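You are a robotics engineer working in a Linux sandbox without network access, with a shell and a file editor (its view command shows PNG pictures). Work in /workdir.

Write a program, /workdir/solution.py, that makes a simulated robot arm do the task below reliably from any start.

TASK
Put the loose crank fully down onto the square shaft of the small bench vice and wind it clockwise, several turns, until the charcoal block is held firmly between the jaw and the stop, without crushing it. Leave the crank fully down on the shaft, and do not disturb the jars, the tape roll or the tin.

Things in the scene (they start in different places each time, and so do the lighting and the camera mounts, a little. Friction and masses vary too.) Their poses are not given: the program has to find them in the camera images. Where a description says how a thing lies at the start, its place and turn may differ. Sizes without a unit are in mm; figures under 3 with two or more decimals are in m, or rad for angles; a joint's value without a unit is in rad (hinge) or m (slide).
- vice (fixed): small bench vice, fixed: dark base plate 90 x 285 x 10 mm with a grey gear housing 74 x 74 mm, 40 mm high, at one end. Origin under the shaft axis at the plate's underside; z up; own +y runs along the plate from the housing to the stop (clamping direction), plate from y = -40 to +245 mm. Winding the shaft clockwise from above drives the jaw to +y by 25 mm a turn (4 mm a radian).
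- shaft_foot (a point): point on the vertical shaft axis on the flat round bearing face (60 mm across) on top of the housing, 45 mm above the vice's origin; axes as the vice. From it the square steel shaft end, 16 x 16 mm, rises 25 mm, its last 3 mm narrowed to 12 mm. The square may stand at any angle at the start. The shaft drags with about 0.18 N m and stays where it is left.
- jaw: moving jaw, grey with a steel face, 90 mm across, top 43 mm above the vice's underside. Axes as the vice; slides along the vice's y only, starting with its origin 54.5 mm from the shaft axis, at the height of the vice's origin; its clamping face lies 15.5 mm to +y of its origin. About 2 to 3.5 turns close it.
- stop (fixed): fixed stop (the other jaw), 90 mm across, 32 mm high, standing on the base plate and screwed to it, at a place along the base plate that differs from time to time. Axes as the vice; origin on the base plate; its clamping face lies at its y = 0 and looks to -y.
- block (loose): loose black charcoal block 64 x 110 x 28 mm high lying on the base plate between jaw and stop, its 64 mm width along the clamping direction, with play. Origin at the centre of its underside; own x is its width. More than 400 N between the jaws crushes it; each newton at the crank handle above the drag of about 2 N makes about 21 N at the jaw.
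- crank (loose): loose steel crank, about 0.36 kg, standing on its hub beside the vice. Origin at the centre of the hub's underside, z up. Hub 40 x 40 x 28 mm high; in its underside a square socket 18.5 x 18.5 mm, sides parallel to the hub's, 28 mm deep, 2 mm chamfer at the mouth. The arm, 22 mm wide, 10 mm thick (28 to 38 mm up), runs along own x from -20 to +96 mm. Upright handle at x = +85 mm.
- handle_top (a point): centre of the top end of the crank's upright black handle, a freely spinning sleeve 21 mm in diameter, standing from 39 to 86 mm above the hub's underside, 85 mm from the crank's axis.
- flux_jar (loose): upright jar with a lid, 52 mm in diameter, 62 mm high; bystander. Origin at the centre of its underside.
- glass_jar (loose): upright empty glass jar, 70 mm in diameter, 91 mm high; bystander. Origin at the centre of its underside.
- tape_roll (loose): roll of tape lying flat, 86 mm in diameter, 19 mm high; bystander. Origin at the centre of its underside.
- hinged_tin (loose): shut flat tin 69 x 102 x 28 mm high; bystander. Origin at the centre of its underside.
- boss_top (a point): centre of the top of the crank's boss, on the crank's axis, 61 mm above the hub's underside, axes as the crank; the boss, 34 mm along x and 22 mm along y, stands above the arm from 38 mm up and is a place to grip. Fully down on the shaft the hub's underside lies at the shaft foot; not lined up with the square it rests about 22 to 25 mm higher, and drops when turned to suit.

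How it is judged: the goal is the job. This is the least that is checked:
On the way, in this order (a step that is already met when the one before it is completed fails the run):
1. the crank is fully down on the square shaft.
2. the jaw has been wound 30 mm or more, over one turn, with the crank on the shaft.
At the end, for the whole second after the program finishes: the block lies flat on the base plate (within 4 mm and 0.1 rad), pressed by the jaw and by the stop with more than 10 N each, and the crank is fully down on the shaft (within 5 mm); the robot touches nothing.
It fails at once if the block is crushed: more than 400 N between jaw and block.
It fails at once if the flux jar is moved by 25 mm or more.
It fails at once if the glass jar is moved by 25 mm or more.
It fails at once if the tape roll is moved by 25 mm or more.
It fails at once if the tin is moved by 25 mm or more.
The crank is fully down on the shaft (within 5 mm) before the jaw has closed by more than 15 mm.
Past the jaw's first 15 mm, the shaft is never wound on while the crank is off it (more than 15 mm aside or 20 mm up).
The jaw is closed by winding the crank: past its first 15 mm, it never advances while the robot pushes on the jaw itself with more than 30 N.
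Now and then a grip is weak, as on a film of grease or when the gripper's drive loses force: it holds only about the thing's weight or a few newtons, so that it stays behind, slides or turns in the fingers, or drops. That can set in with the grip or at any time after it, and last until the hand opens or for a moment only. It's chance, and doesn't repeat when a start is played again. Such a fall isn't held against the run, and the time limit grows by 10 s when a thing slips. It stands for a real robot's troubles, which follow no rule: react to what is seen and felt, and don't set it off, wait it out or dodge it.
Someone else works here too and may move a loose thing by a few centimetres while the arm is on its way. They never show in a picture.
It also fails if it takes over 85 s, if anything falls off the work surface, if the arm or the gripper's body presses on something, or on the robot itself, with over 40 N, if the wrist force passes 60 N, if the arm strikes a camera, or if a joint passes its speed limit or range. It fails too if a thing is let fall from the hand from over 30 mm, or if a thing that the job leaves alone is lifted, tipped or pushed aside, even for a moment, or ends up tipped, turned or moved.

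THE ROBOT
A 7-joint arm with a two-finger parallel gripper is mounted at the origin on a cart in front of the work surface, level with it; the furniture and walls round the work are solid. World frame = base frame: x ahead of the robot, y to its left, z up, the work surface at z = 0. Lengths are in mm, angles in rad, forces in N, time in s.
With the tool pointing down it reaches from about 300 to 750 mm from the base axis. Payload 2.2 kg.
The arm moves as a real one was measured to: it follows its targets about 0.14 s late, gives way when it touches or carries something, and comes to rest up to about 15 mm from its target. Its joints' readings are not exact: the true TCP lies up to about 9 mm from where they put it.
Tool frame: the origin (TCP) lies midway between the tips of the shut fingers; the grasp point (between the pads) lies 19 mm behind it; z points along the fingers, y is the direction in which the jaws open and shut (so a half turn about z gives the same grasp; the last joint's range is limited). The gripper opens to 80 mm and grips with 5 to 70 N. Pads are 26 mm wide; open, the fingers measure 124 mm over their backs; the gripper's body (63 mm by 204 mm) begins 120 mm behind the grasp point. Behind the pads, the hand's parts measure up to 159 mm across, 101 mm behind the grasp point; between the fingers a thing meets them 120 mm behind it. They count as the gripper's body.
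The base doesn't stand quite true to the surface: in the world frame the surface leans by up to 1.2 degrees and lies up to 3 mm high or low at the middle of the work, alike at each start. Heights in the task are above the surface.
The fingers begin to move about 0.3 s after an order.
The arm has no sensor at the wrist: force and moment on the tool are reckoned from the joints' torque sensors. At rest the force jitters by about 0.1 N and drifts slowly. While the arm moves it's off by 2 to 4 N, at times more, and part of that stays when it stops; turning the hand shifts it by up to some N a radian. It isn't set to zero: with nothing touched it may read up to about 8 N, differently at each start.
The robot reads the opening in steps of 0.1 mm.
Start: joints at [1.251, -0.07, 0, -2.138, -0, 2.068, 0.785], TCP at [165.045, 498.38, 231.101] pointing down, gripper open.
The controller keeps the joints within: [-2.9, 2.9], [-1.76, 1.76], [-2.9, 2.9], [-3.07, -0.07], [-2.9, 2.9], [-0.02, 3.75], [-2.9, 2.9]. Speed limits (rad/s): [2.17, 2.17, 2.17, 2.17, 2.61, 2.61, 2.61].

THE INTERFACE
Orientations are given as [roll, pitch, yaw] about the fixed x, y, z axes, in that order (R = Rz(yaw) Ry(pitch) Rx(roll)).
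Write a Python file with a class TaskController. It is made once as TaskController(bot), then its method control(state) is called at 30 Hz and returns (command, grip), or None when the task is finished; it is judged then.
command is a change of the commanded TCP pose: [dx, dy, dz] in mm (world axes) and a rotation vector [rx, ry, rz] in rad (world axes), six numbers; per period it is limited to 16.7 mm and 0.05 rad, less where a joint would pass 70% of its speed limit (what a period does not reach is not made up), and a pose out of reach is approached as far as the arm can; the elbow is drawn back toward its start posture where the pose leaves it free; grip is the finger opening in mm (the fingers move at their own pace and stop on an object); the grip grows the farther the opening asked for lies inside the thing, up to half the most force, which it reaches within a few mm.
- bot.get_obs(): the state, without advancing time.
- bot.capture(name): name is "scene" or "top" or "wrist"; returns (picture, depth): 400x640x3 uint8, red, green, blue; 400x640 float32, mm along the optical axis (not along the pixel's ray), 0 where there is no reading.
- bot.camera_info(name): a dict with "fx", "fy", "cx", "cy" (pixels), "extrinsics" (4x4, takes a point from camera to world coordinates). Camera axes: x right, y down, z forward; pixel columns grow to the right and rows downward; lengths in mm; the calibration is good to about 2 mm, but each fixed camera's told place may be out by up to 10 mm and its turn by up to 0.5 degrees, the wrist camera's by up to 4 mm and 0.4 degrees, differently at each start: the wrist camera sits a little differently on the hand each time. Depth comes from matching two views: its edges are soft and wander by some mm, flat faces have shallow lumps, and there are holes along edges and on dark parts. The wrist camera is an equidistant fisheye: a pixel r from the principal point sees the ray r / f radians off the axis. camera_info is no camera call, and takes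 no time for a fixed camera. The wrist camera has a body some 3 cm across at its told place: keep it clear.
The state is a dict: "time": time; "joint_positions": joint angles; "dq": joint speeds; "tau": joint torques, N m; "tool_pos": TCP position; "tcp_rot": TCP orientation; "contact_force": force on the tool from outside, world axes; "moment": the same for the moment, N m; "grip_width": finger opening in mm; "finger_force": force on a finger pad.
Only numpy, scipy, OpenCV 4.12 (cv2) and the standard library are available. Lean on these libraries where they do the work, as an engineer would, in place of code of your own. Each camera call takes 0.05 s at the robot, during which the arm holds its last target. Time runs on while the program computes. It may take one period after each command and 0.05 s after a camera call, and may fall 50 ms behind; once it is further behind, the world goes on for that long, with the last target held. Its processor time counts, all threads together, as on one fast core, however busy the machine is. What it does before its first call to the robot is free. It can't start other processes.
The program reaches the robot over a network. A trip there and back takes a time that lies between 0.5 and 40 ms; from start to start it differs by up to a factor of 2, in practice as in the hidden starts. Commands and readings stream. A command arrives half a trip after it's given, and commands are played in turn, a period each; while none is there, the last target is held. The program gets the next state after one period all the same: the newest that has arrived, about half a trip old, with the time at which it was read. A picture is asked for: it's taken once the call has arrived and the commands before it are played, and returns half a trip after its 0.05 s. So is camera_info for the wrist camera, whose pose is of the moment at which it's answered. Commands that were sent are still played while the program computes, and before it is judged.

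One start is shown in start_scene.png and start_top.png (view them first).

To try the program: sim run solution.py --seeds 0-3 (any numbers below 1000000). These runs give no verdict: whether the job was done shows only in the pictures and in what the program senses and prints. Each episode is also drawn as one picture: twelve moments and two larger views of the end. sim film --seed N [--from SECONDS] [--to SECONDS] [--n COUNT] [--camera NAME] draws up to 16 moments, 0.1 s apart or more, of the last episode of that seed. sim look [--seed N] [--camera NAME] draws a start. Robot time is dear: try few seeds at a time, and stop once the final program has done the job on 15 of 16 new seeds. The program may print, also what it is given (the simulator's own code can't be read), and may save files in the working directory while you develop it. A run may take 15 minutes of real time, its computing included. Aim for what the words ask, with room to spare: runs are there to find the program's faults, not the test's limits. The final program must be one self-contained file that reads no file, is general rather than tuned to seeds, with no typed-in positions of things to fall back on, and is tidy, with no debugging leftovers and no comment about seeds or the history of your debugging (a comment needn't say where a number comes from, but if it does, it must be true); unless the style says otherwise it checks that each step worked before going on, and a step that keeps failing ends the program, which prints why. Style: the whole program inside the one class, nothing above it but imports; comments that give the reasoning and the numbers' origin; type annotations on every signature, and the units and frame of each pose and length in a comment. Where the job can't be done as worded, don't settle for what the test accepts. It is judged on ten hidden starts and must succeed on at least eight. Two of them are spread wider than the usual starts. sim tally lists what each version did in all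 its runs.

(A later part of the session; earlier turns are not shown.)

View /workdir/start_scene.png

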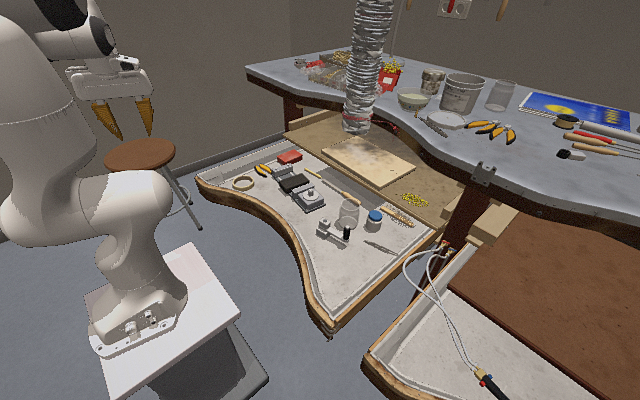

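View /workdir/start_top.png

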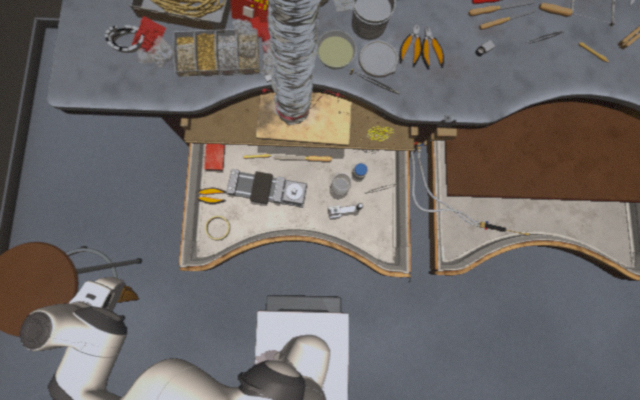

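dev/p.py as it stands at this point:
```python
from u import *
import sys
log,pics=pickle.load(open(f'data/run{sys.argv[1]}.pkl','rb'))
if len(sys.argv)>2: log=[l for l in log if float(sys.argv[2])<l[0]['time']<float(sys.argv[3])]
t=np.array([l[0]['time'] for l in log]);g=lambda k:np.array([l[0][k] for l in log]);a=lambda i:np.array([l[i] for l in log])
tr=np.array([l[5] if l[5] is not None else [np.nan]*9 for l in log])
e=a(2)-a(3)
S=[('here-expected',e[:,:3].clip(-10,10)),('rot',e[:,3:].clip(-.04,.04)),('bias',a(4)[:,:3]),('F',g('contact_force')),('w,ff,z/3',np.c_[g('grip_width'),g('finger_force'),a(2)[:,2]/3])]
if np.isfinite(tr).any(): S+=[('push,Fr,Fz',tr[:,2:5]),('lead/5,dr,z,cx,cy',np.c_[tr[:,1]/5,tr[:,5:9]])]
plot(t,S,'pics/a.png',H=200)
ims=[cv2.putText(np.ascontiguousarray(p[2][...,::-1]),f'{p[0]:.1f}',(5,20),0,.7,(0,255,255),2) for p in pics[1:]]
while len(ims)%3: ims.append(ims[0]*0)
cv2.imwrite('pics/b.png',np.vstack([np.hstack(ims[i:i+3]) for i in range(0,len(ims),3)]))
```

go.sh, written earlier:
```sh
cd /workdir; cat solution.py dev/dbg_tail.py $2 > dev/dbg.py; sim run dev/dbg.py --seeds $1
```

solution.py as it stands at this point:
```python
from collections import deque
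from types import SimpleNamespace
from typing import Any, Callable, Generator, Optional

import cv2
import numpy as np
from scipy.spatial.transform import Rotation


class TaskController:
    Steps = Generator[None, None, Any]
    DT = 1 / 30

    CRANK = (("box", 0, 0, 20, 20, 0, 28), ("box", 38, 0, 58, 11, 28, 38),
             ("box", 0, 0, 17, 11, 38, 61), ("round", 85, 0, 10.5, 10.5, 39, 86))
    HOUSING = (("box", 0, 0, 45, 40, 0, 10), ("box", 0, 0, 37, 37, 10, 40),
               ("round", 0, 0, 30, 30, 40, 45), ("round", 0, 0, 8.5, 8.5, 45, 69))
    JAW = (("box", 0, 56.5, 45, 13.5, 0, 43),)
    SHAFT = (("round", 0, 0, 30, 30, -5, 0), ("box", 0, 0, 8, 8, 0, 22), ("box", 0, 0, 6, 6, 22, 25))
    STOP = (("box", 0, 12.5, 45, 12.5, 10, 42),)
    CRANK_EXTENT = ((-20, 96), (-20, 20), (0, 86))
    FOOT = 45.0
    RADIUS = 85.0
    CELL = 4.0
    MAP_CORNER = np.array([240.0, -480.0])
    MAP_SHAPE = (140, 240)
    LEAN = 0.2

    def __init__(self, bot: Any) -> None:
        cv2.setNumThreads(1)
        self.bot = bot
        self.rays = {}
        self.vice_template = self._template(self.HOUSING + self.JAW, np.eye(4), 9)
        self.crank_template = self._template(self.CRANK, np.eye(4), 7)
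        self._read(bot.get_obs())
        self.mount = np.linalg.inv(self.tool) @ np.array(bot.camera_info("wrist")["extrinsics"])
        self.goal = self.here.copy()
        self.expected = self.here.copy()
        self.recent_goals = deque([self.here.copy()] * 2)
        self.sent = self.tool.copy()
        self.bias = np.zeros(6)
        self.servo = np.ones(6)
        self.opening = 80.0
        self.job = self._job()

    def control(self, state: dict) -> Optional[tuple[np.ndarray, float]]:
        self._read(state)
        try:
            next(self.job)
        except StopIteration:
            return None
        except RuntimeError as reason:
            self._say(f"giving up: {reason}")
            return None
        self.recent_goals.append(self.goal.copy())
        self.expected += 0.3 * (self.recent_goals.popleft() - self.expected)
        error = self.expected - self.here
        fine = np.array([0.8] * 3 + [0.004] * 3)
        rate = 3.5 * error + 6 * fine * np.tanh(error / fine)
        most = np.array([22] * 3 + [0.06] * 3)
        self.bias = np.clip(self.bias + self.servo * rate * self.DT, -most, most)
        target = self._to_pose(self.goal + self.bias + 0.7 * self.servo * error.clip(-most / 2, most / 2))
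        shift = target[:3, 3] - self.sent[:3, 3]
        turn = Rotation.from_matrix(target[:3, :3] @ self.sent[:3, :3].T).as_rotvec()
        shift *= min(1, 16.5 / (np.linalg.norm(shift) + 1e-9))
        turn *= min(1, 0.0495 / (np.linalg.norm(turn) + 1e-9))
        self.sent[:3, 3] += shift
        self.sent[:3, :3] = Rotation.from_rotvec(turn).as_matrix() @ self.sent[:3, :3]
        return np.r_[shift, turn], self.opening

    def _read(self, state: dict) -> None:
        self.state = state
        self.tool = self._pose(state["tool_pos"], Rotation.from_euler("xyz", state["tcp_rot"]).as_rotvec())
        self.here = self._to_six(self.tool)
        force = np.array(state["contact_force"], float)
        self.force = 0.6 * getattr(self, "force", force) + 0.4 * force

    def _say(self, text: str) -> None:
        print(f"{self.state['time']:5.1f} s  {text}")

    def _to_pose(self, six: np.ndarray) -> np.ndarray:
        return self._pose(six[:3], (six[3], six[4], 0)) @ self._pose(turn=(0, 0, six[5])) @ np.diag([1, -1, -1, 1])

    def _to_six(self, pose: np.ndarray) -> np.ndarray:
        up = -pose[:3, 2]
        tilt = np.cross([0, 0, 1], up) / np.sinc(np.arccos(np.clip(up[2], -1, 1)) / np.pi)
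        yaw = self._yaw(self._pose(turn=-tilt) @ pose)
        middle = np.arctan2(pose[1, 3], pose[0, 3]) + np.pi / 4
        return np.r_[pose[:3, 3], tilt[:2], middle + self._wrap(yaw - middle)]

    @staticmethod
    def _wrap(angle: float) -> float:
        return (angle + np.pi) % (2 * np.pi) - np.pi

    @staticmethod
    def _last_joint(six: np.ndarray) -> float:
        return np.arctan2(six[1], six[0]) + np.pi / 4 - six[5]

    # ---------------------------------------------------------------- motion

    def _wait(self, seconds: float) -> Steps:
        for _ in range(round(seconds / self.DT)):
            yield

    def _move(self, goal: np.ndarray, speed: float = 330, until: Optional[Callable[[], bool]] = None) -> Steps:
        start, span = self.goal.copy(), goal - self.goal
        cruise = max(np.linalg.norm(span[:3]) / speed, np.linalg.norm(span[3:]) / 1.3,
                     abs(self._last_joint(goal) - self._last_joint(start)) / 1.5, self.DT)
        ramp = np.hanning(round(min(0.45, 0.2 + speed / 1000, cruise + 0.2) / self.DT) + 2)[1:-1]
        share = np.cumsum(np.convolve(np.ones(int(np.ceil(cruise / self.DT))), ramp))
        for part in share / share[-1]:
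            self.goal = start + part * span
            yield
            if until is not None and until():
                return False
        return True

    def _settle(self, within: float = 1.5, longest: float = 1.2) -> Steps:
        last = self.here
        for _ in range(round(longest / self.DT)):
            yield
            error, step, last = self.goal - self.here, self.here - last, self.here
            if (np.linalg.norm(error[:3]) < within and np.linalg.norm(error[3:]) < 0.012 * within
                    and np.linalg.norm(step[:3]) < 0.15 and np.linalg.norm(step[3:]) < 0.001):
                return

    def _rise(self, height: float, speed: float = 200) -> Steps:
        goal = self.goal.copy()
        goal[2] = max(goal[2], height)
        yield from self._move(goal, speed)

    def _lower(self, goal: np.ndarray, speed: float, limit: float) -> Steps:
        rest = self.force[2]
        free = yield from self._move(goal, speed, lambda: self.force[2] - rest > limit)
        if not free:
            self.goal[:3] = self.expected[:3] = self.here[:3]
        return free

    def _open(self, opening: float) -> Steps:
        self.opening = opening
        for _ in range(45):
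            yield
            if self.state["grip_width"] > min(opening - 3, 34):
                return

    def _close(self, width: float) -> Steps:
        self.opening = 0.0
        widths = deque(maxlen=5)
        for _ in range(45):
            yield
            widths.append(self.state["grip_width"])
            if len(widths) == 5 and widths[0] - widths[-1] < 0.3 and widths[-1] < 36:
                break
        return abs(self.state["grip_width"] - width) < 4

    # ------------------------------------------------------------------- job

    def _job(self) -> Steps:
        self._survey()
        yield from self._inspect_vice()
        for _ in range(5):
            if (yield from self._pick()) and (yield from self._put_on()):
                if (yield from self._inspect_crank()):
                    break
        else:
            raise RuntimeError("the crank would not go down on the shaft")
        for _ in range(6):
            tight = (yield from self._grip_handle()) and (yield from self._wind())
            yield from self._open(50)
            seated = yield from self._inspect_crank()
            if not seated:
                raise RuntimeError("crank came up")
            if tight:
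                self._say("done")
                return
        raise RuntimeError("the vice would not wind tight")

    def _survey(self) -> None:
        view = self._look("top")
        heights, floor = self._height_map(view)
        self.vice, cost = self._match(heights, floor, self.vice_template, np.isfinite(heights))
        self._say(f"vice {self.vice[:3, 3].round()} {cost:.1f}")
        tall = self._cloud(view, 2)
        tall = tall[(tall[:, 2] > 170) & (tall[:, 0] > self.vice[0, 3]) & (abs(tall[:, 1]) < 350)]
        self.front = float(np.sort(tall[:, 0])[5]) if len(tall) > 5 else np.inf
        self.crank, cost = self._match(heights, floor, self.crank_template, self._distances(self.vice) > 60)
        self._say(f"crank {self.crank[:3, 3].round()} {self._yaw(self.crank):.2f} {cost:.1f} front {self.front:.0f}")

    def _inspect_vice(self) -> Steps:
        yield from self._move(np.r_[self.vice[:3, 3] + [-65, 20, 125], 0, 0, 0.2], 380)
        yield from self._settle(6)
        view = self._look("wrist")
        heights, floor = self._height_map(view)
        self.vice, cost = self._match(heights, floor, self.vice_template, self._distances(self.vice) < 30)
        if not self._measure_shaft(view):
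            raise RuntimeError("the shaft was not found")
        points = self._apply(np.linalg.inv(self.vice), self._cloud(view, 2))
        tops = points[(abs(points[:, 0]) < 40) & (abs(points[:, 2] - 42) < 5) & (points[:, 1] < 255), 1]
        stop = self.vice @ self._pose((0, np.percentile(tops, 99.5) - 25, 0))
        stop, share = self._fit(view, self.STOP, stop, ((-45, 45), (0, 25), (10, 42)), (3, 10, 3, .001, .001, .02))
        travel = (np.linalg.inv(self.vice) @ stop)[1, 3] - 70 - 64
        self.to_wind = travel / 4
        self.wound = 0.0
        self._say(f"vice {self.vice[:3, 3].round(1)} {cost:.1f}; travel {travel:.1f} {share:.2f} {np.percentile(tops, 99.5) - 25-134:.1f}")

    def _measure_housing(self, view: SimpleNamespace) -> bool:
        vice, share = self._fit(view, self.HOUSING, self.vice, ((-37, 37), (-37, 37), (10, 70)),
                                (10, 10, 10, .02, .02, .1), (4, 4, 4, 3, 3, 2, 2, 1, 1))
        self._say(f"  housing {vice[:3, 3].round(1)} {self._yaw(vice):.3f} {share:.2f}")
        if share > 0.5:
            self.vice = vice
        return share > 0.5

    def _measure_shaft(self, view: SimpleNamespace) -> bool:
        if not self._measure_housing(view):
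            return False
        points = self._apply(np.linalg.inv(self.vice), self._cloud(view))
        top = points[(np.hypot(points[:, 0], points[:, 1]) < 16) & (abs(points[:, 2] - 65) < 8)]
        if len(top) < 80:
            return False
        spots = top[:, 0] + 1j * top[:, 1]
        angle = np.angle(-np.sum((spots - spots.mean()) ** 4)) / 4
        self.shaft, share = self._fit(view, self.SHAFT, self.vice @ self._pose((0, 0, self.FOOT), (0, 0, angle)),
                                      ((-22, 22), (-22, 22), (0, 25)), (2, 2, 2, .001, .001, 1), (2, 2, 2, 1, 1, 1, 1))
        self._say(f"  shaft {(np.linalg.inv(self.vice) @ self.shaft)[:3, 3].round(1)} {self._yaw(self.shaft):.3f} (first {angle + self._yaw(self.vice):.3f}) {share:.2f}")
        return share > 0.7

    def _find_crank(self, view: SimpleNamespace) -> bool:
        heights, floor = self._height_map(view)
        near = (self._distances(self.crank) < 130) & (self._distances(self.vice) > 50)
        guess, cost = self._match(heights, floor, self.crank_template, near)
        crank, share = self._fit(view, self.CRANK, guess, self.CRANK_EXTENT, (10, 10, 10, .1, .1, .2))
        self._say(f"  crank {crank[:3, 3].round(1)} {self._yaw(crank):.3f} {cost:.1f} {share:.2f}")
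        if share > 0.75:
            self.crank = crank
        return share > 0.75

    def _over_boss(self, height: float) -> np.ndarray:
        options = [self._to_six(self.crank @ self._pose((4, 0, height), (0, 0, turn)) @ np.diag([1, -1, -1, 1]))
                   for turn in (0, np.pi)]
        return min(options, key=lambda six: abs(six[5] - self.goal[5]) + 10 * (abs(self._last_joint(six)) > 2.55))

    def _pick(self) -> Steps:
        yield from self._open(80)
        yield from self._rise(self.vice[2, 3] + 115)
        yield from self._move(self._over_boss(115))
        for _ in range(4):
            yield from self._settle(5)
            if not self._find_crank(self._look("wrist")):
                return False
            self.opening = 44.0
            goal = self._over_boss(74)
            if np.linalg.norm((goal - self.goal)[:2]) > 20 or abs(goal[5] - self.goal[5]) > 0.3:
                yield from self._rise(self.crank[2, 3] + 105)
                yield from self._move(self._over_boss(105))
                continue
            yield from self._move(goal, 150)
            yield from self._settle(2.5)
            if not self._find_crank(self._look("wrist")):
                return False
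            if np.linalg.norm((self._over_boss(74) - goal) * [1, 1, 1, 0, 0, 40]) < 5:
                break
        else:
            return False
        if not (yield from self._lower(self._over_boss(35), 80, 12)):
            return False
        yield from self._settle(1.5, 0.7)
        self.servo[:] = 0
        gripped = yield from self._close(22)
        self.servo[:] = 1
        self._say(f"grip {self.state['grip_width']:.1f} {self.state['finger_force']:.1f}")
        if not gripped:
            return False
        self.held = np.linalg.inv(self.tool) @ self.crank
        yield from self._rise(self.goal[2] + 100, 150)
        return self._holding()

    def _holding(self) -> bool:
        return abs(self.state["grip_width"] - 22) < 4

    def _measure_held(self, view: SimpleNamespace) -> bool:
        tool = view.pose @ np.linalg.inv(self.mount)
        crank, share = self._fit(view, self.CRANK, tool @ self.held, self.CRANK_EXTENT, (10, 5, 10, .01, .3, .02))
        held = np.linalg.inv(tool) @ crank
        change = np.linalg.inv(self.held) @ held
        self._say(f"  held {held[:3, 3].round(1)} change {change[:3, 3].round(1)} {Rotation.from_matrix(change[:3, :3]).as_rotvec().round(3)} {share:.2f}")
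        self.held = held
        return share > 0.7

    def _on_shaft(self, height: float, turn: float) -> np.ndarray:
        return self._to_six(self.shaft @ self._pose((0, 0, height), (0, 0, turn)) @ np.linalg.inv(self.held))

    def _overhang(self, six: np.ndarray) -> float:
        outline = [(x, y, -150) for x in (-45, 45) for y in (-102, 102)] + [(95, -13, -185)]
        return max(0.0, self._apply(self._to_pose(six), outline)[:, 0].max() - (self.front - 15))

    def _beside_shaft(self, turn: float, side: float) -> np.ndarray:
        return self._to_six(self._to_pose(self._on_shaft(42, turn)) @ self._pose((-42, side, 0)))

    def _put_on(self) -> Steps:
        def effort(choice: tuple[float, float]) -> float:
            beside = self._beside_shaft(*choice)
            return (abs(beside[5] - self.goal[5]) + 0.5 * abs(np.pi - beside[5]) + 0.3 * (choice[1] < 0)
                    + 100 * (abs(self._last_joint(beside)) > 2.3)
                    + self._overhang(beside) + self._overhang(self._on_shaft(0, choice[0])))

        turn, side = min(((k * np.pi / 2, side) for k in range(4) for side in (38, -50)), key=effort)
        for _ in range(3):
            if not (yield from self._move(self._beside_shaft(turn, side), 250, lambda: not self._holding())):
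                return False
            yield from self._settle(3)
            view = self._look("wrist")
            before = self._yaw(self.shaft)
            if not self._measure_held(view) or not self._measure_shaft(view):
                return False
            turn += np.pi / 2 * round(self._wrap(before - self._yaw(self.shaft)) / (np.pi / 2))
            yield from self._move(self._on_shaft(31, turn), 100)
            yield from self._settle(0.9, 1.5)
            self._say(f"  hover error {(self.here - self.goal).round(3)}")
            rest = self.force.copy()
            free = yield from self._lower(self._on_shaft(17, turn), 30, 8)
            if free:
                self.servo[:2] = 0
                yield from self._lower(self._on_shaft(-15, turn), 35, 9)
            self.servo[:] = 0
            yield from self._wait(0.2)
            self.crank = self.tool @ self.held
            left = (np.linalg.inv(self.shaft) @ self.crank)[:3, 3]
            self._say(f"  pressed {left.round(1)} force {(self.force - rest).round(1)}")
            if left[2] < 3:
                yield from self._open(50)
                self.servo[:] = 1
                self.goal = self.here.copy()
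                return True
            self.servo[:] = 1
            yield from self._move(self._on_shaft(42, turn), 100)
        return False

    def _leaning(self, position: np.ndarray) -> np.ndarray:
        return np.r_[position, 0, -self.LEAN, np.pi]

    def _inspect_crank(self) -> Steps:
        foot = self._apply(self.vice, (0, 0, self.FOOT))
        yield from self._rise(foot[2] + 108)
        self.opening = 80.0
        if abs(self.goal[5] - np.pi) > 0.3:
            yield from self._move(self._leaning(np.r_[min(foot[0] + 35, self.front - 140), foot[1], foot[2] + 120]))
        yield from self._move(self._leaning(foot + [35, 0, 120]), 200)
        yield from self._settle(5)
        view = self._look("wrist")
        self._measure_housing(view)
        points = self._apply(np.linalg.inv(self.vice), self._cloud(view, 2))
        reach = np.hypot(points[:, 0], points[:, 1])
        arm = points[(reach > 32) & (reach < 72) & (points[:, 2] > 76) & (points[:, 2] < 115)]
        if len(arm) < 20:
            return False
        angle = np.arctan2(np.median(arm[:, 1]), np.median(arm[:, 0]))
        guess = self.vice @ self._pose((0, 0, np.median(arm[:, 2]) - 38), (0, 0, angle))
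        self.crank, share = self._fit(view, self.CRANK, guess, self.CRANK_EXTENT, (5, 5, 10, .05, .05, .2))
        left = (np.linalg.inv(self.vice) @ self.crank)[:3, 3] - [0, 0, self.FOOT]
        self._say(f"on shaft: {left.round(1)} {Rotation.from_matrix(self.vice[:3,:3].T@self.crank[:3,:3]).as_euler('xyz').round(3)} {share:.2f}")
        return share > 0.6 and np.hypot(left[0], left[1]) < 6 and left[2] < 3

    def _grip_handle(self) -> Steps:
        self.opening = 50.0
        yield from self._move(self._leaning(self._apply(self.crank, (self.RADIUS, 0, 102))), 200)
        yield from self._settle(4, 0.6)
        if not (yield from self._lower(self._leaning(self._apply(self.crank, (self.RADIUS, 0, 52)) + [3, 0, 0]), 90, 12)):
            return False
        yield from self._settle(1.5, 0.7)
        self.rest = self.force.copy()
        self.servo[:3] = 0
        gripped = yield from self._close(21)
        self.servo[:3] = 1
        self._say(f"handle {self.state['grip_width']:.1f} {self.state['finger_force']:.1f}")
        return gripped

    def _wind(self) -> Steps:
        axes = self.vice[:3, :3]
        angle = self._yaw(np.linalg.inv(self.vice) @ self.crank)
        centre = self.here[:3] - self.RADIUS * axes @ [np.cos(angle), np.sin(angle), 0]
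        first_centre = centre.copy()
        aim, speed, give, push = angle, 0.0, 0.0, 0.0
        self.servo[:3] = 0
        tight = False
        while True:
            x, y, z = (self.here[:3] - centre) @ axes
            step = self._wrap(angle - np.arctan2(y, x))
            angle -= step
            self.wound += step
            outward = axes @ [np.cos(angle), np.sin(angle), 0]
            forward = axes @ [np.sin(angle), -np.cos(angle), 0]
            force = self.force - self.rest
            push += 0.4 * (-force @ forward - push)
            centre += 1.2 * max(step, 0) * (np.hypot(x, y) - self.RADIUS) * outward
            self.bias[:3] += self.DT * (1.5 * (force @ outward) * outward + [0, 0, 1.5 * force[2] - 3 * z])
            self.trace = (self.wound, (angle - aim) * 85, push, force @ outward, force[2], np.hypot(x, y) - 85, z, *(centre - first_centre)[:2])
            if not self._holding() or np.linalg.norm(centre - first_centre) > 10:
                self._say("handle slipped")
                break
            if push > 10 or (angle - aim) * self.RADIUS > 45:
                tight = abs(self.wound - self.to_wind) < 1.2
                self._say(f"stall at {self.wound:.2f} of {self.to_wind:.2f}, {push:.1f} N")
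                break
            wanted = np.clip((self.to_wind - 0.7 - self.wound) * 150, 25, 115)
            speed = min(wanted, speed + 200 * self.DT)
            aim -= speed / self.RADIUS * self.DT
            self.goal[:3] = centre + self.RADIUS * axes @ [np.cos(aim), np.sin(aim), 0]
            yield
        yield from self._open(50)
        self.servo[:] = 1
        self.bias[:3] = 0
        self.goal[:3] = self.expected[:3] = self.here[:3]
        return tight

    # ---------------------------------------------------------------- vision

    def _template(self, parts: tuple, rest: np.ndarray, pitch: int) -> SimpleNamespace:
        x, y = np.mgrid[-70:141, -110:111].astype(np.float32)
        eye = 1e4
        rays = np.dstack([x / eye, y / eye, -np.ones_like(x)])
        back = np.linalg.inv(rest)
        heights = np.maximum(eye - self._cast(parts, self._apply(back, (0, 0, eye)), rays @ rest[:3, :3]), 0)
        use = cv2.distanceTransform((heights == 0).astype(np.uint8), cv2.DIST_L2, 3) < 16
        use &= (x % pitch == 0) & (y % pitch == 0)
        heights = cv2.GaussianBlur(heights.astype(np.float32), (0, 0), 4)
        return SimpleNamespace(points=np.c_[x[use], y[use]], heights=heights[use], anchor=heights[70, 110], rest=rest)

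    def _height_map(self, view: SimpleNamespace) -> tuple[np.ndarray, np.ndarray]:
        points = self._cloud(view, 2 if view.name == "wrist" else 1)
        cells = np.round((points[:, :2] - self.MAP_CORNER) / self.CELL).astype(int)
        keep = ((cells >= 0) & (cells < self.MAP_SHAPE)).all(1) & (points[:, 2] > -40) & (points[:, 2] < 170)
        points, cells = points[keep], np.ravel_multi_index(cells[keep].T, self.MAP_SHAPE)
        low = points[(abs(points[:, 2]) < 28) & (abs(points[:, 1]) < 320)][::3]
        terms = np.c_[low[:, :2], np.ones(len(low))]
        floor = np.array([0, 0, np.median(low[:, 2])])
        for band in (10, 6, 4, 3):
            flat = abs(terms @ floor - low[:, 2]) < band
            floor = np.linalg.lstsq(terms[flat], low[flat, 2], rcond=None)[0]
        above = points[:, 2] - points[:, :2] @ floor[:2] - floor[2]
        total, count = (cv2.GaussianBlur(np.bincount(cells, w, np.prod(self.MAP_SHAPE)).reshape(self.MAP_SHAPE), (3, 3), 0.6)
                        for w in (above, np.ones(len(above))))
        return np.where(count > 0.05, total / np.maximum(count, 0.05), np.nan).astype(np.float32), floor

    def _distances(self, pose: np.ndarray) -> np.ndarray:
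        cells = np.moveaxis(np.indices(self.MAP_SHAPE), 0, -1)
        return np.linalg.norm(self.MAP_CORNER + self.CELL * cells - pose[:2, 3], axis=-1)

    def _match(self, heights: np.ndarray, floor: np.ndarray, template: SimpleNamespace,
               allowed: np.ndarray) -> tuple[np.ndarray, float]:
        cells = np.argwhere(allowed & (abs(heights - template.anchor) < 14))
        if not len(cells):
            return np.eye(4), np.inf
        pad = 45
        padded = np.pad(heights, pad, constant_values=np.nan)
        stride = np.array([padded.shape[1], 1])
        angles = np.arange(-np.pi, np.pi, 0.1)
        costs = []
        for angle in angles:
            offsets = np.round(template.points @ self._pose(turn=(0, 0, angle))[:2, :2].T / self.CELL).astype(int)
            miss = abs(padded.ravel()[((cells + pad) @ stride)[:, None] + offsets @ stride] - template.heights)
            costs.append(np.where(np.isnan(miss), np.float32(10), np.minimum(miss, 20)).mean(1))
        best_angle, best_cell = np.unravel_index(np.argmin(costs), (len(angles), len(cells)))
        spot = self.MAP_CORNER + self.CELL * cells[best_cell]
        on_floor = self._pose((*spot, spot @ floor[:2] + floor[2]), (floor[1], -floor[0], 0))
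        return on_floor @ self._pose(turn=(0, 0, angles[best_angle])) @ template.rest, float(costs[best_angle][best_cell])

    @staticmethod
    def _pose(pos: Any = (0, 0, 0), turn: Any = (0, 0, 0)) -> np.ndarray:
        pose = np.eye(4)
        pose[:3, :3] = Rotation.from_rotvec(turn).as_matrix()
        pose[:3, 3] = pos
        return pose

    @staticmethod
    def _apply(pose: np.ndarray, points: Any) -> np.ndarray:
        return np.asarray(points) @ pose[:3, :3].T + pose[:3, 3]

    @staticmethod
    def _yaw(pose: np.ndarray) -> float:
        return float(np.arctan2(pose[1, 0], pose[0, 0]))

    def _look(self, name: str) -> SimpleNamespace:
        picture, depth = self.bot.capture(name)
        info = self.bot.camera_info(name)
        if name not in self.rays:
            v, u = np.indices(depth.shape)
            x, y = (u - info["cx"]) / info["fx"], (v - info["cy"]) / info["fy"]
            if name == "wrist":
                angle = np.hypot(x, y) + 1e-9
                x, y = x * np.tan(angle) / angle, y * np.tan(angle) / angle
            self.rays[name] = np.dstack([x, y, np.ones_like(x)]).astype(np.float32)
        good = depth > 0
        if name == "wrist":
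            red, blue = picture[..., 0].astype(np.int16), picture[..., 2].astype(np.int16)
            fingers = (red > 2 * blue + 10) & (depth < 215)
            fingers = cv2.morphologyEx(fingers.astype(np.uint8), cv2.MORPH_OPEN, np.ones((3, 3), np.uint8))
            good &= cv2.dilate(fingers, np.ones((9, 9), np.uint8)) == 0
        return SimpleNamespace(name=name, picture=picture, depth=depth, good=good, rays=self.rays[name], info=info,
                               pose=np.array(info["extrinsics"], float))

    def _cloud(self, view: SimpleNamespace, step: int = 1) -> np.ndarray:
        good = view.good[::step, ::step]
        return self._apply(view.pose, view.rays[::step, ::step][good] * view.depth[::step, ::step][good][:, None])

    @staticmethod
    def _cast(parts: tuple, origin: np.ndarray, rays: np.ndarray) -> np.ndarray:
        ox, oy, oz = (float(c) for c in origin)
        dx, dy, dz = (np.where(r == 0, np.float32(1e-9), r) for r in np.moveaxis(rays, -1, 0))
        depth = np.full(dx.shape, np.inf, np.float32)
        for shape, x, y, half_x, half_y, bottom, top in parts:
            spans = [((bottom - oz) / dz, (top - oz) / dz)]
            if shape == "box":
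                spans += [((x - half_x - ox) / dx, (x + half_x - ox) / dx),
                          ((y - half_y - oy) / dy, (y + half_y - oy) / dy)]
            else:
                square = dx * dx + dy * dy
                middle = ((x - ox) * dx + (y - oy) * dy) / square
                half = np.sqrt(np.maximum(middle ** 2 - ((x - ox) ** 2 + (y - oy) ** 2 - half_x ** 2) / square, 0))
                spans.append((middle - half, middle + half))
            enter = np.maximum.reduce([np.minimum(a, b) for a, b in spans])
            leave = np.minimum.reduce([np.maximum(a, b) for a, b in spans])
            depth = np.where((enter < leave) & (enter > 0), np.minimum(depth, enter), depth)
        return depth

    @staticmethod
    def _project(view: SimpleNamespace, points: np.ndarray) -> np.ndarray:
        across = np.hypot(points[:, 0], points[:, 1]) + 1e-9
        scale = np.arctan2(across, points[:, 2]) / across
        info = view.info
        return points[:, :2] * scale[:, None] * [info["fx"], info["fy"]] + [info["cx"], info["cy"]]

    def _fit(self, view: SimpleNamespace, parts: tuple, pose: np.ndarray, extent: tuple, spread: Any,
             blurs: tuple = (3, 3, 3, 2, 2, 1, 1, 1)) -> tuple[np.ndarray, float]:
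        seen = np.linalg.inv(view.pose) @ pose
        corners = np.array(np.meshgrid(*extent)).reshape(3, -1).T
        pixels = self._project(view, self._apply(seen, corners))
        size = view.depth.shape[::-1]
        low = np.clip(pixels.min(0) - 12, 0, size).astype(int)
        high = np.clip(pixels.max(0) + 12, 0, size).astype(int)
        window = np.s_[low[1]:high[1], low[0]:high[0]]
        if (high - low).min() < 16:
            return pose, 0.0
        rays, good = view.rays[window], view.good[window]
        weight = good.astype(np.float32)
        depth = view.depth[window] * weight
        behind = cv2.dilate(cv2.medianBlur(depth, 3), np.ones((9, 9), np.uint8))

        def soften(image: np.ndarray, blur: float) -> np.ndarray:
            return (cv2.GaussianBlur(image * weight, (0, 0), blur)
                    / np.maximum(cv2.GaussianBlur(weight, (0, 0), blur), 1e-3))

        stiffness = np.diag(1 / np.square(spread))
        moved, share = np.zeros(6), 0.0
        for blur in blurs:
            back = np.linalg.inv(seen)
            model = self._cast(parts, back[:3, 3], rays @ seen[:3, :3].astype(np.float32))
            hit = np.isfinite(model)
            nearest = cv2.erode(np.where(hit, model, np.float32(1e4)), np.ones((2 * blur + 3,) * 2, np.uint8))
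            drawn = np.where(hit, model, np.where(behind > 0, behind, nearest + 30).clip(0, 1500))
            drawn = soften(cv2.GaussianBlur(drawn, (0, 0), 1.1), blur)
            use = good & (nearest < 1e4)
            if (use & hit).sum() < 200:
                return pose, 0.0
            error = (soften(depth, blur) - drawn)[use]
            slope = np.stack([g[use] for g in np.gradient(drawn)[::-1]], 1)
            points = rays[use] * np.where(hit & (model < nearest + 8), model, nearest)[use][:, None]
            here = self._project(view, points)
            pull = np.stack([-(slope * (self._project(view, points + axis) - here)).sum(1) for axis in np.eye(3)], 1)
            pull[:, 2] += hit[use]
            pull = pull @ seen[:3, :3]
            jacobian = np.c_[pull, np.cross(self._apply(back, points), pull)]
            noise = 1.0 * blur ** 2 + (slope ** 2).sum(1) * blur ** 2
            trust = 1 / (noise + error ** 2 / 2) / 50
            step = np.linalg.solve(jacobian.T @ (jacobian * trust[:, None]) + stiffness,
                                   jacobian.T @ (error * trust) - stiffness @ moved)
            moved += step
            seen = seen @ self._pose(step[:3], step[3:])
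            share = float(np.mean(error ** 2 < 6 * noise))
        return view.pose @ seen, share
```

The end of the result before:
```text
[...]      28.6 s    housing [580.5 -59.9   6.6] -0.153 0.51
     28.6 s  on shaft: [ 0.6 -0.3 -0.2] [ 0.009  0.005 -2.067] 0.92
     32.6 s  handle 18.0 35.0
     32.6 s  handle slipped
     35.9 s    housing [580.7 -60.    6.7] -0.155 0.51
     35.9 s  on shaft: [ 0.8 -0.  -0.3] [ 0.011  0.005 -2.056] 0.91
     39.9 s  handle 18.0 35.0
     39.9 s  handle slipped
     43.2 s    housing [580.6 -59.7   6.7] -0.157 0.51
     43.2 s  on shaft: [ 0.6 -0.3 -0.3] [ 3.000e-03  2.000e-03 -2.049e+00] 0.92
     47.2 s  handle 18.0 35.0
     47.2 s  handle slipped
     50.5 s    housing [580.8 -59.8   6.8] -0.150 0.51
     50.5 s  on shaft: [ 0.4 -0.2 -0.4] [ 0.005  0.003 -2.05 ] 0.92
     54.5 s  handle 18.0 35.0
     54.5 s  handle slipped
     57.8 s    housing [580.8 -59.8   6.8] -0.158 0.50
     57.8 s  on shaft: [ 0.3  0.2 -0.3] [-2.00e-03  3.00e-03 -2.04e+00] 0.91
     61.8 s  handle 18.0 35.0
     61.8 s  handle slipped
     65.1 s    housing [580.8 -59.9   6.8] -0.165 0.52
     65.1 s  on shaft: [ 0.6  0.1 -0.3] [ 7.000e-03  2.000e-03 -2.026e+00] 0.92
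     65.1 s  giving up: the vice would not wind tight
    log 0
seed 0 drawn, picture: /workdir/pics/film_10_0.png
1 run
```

```bash
cd /workdir; python3 dev/p.py 0 0 30
```

View /workdir/pics/a.png

View /workdir/pics/b.png

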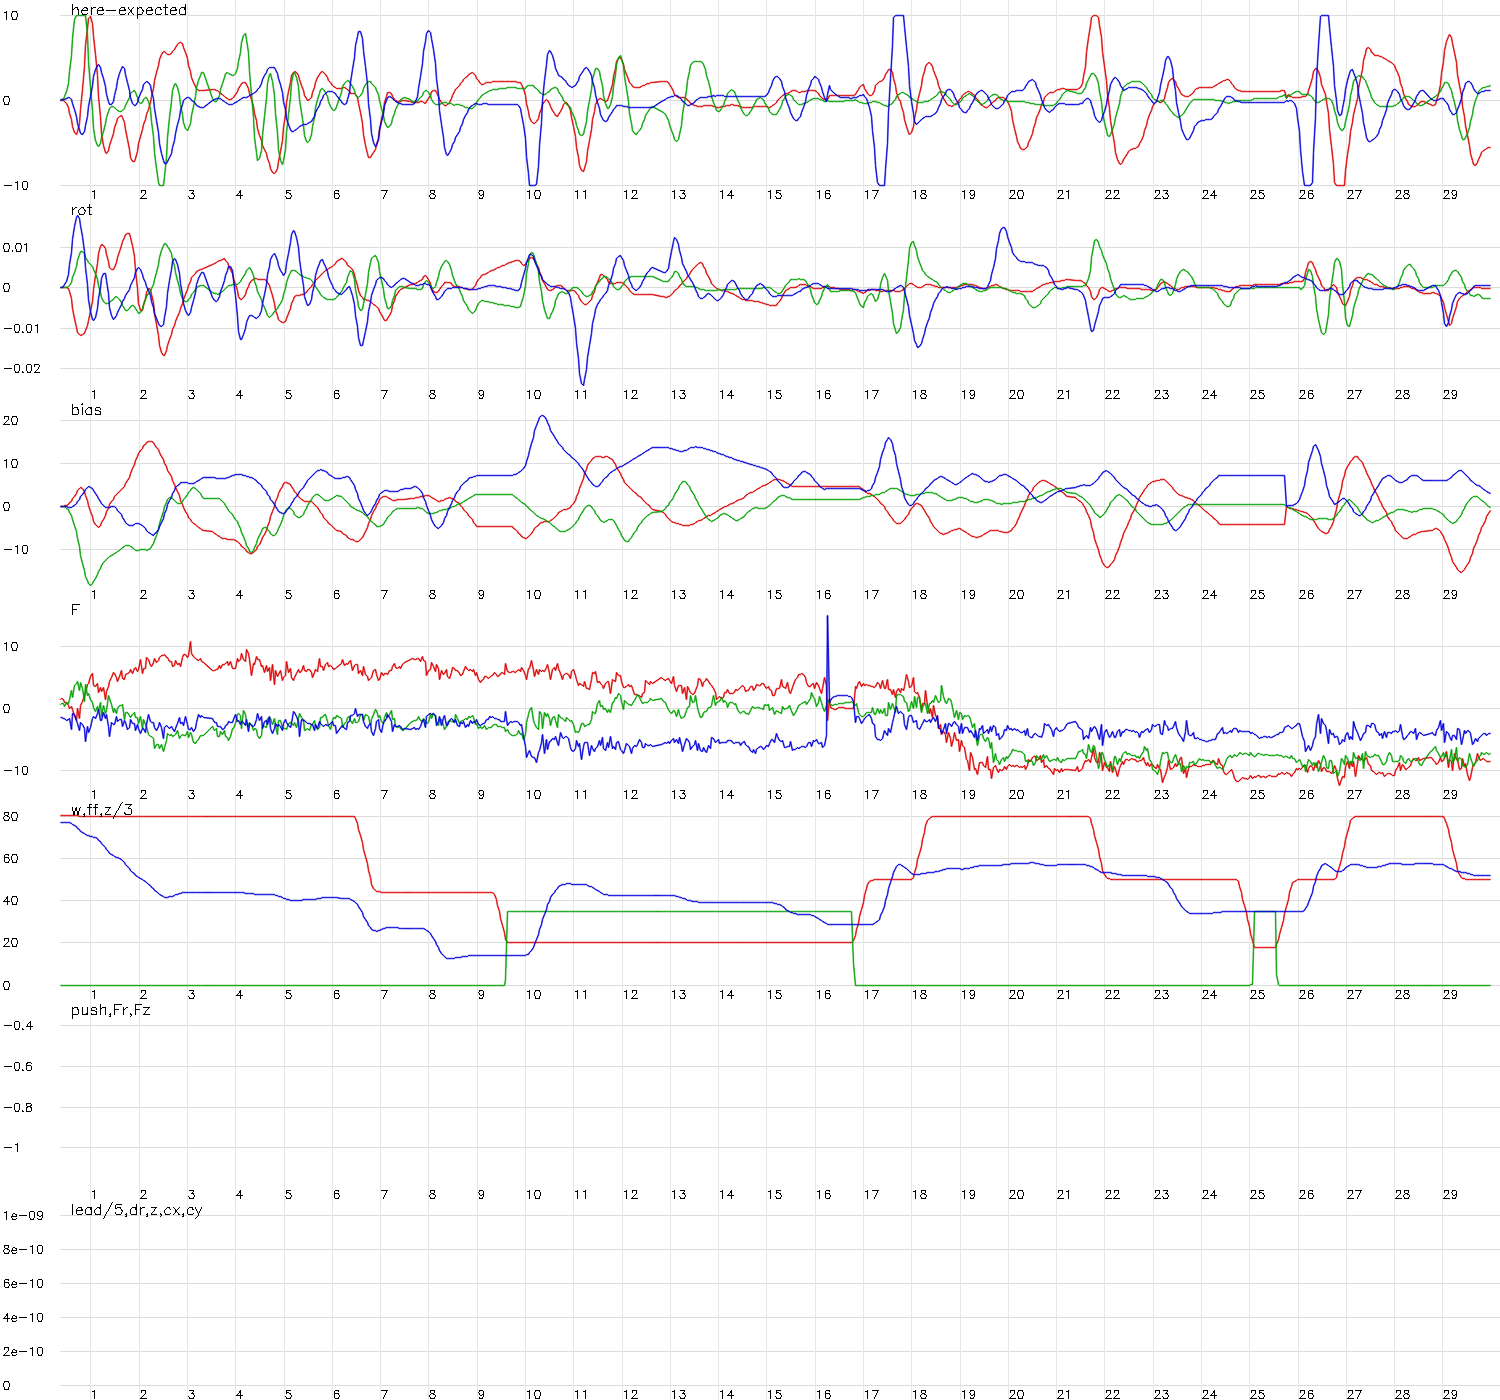

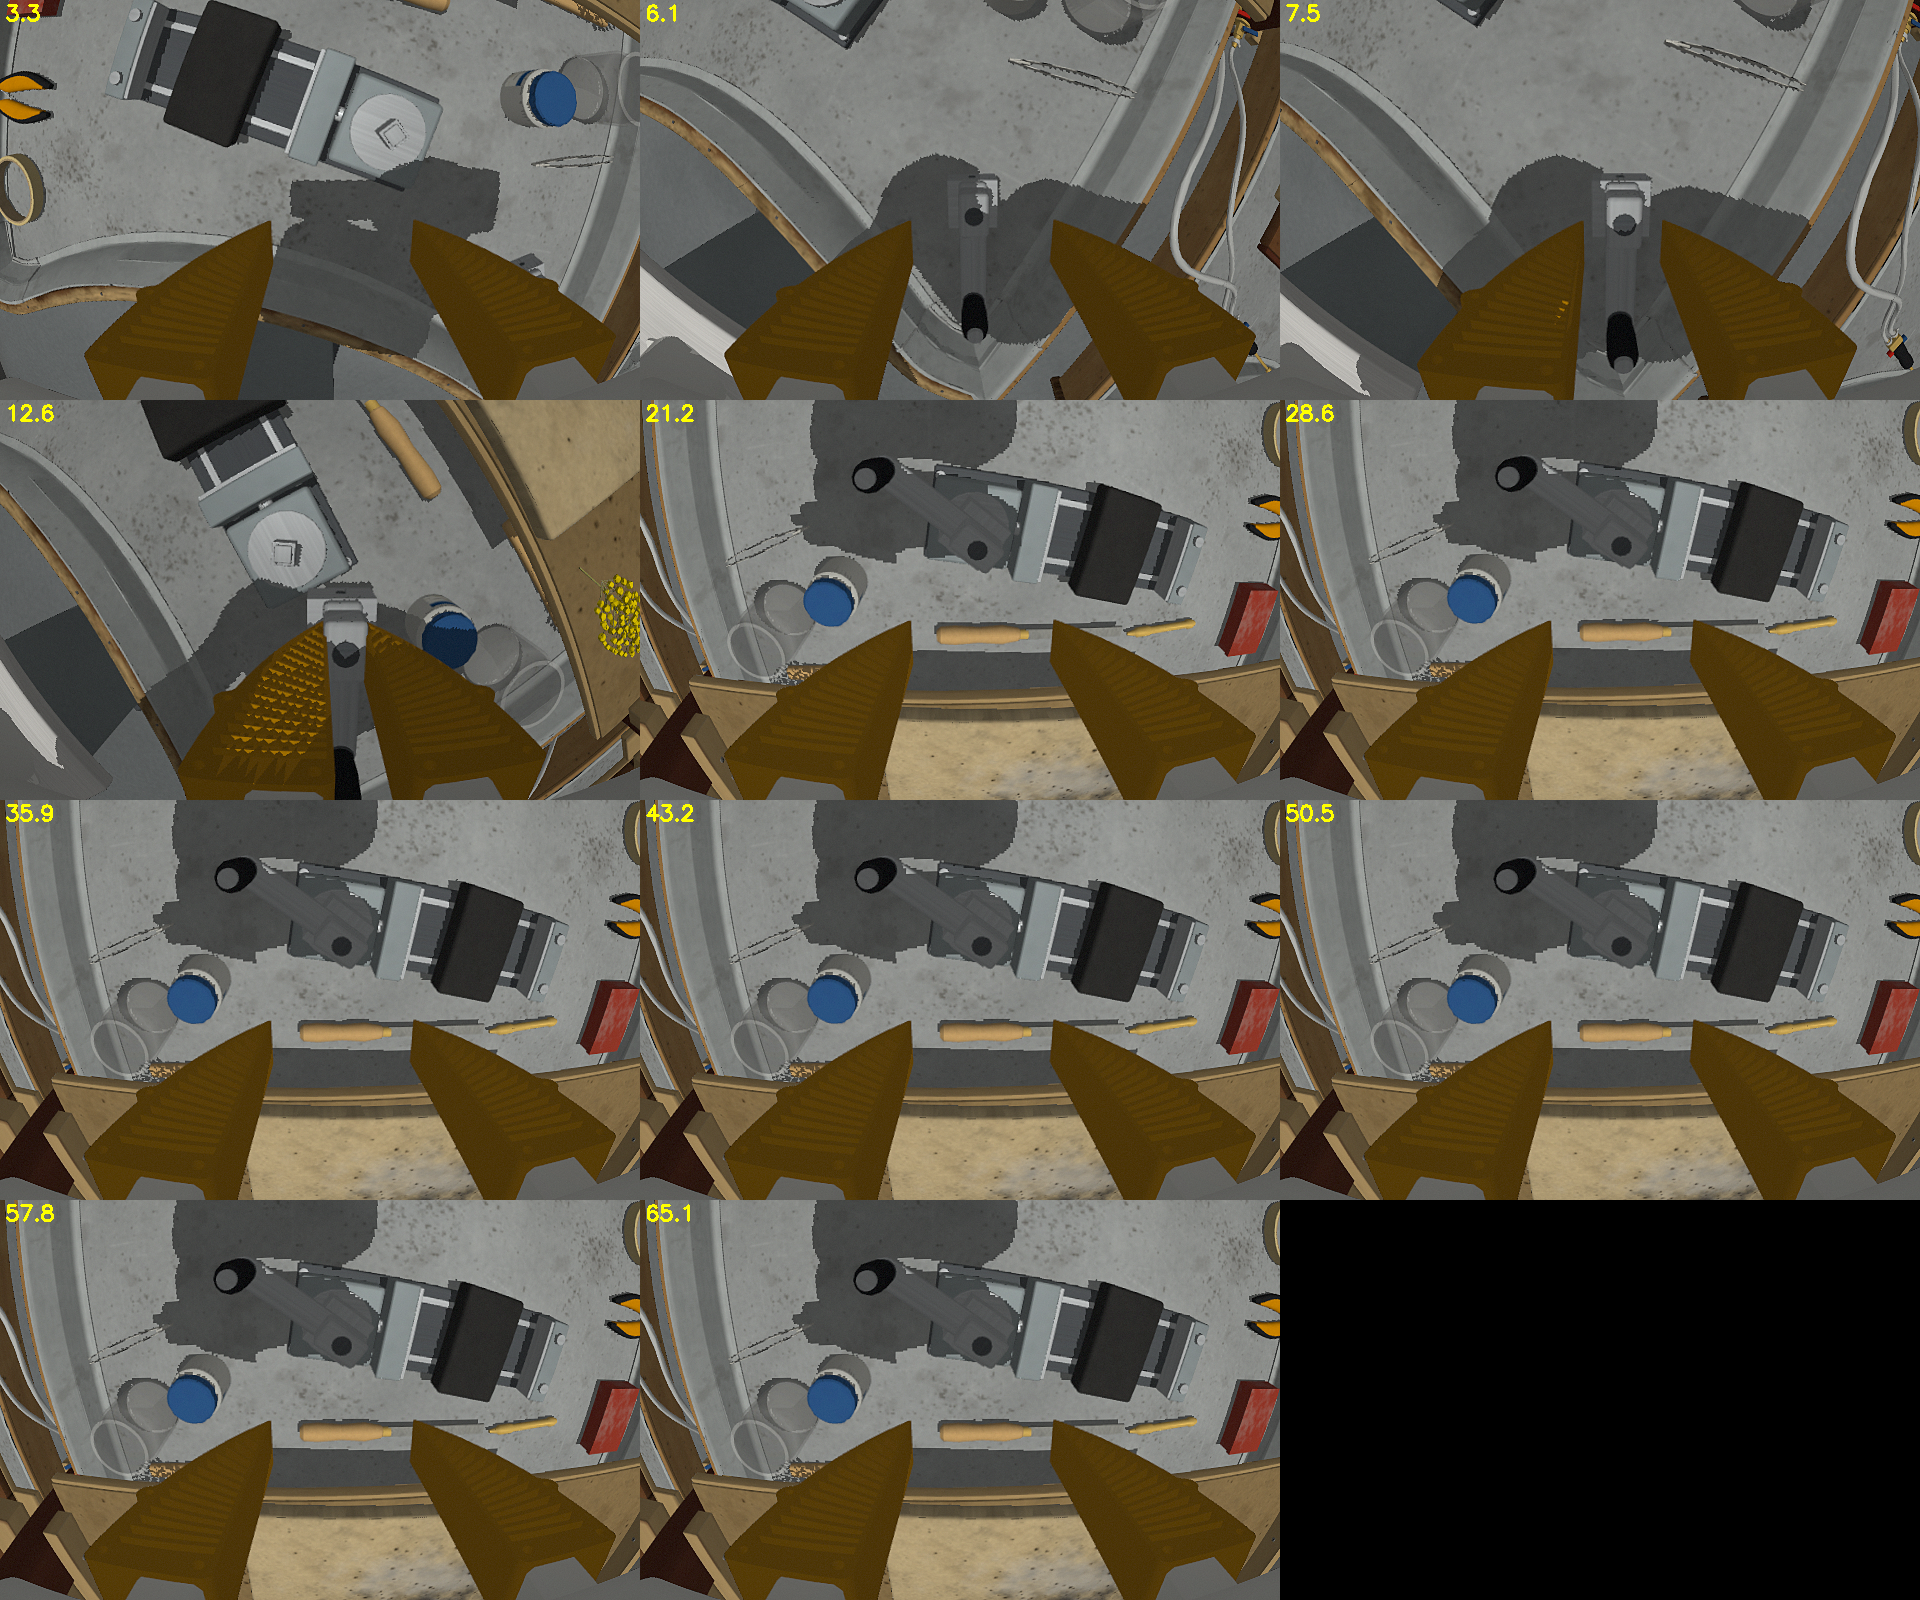

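```bash
cd /workdir; python3 - <<'E'
s=open('solution.py').read()
def rep(a,b):
    global s
    assert a in s,a
    s=s.replace(a,b)
rep('''        self.expected += 0.3 * (self.recent_goals.popleft() - self.expected)
''','''        advance = 0.3 * (self.recent_goals.popleft() - self.expected)
        self.expected += advance
''')
rep('''        rate = 3.5 * error + 6 * fine * np.tanh(error / fine)
''','''        rate = 3.5 * error + 6 * fine * np.tanh(error / fine)
        rate /= 1 + np.linalg.norm(advance[:3]) / self.DT / 30
''')
rep('abs(self.state["grip_width"] - 22) < 4','15.5 < self.state["grip_width"] < 25')
rep('return abs(self.state["grip_width"] - width) < 4','return self._holding()')
rep('_close(self, width: float)','_close(self)');rep('_close(22)','_close()');rep('_close(21)','_close()')
rep('''        self._measure_housing(view)
''','''        self._measure_housing(self._below(view, 52))
''')
rep('''    def _cloud(self''','''    def _below(self, view: SimpleNamespace, height: float) -> SimpleNamespace:
        camera = np.linalg.inv(self.vice) @ view.pose
        higher = view.good & (view.rays @ camera[2, :3] * view.depth + camera[2, 3] > height)
        clear = cv2.dilate(higher.astype(np.uint8), np.ones((7, 7), np.uint8)) == 0
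        return SimpleNamespace(**{**vars(view), "good": view.good & clear})

    def _cloud(self''')
open('solution.py','w').write(s)
E
bash dev/go.sh 0-0; python3 dev/p.py 1
```

View /workdir/pics/a.png

```text
seed 0: ran (33.25 s, 0.81 s of it while the program computed)
  peaks (forces smoothed over 0.04 s; joint_speed as a share of its limit): {'wrist_N': 14.04, 'joint_speed': 0.42}
  printed:
      0.0 s  vice [580. -52.   7.] 3.4
      0.0 s  crank [ 468. -248.    9.] -2.64 4.9 front 745
      3.0 s    housing [577.3 -54.7   6.1] -0.140 0.94
      3.0 s    shaft [-0.1 -0.6 45.1] -0.620 (first -0.704) 0.99
      3.0 s  vice [577.3 -54.7   6.1] 3.5; travel 80.4 0.96 77.2
      5.7 s    crank [ 460.7 -249.4    7.7] -2.626 4.2 0.96
      7.6 s    crank [ 460.3 -249.3    7.7] -2.624 4.5 0.96
      9.9 s  grip 19.9 35.0
     12.7 s    held [ 4.3 -1.1 36.6] change [-0.2 -1.1 -0. ] [-0.002  0.004  0.005] 0.98
     12.7 s    housing [576.6 -58.9   5.9] -0.144 0.96
     12.7 s    shaft [-0.2 -0.2 45.1] -0.745 (first -0.749) 0.99
     15.0 s    hover error [-0.087  0.638  0.409 -0.003 -0.001  0.   ]
     16.3 s    pressed [-1.4 -1.3 14.1] force [0.  1.8 2.2]
     18.1 s    held [ 5.4 -0.9 36.4] change [-1.1  0.2  0.2] [-0.003  0.022 -0.004] 0.97
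     18.1 s    housing [576.5 -58.6   6. ] -0.144 0.97
     18.1 s    shaft [-0.3 -0.3 45.1] -0.768 (first -0.788) 0.99
     20.3 s    hover error [-0.232  0.245  0.54  -0.    -0.001  0.   ]
     21.7 s    pressed [-1.4 -0.2 17.8] force [0.9 0.9 0.6]
     23.6 s    held [ 5.4 -1.  36.4] change [-0.  -0.1 -0. ] [-0.001  0.001  0.   ] 0.97
     23.6 s    housing [576.8 -58.2   6.2] -0.142 0.98
     23.6 s    shaft [-0.4 -0.3 45.1] -0.716 (first -0.719) 0.99
     26.2 s    hover error [ 0.085 -0.175  0.305 -0.    -0.001 -0.001]
     27.6 s    pressed [-1.2 -1.4 21.6] force [-0.9  1.1  5.9]
     30.0 s    crank [ 5.016e+02 -1.407e+02  1.000e-01] -2.166 8.7 0.29
     30.6 s    crank [ 502.2 -144.7   -2. ] -2.275 8.9 0.30
     31.2 s    crank [ 510.  -134.1    1.4] -2.256 8.7 0.24
     31.8 s    crank [ 515.3 -128.7    5.7] -2.240 8.5 0.22
     31.8 s  giving up: the crank would not go down on the shaft
    log 1
seed 0 drawn, picture: /workdir/pics/film_11_0.png
1 run
```

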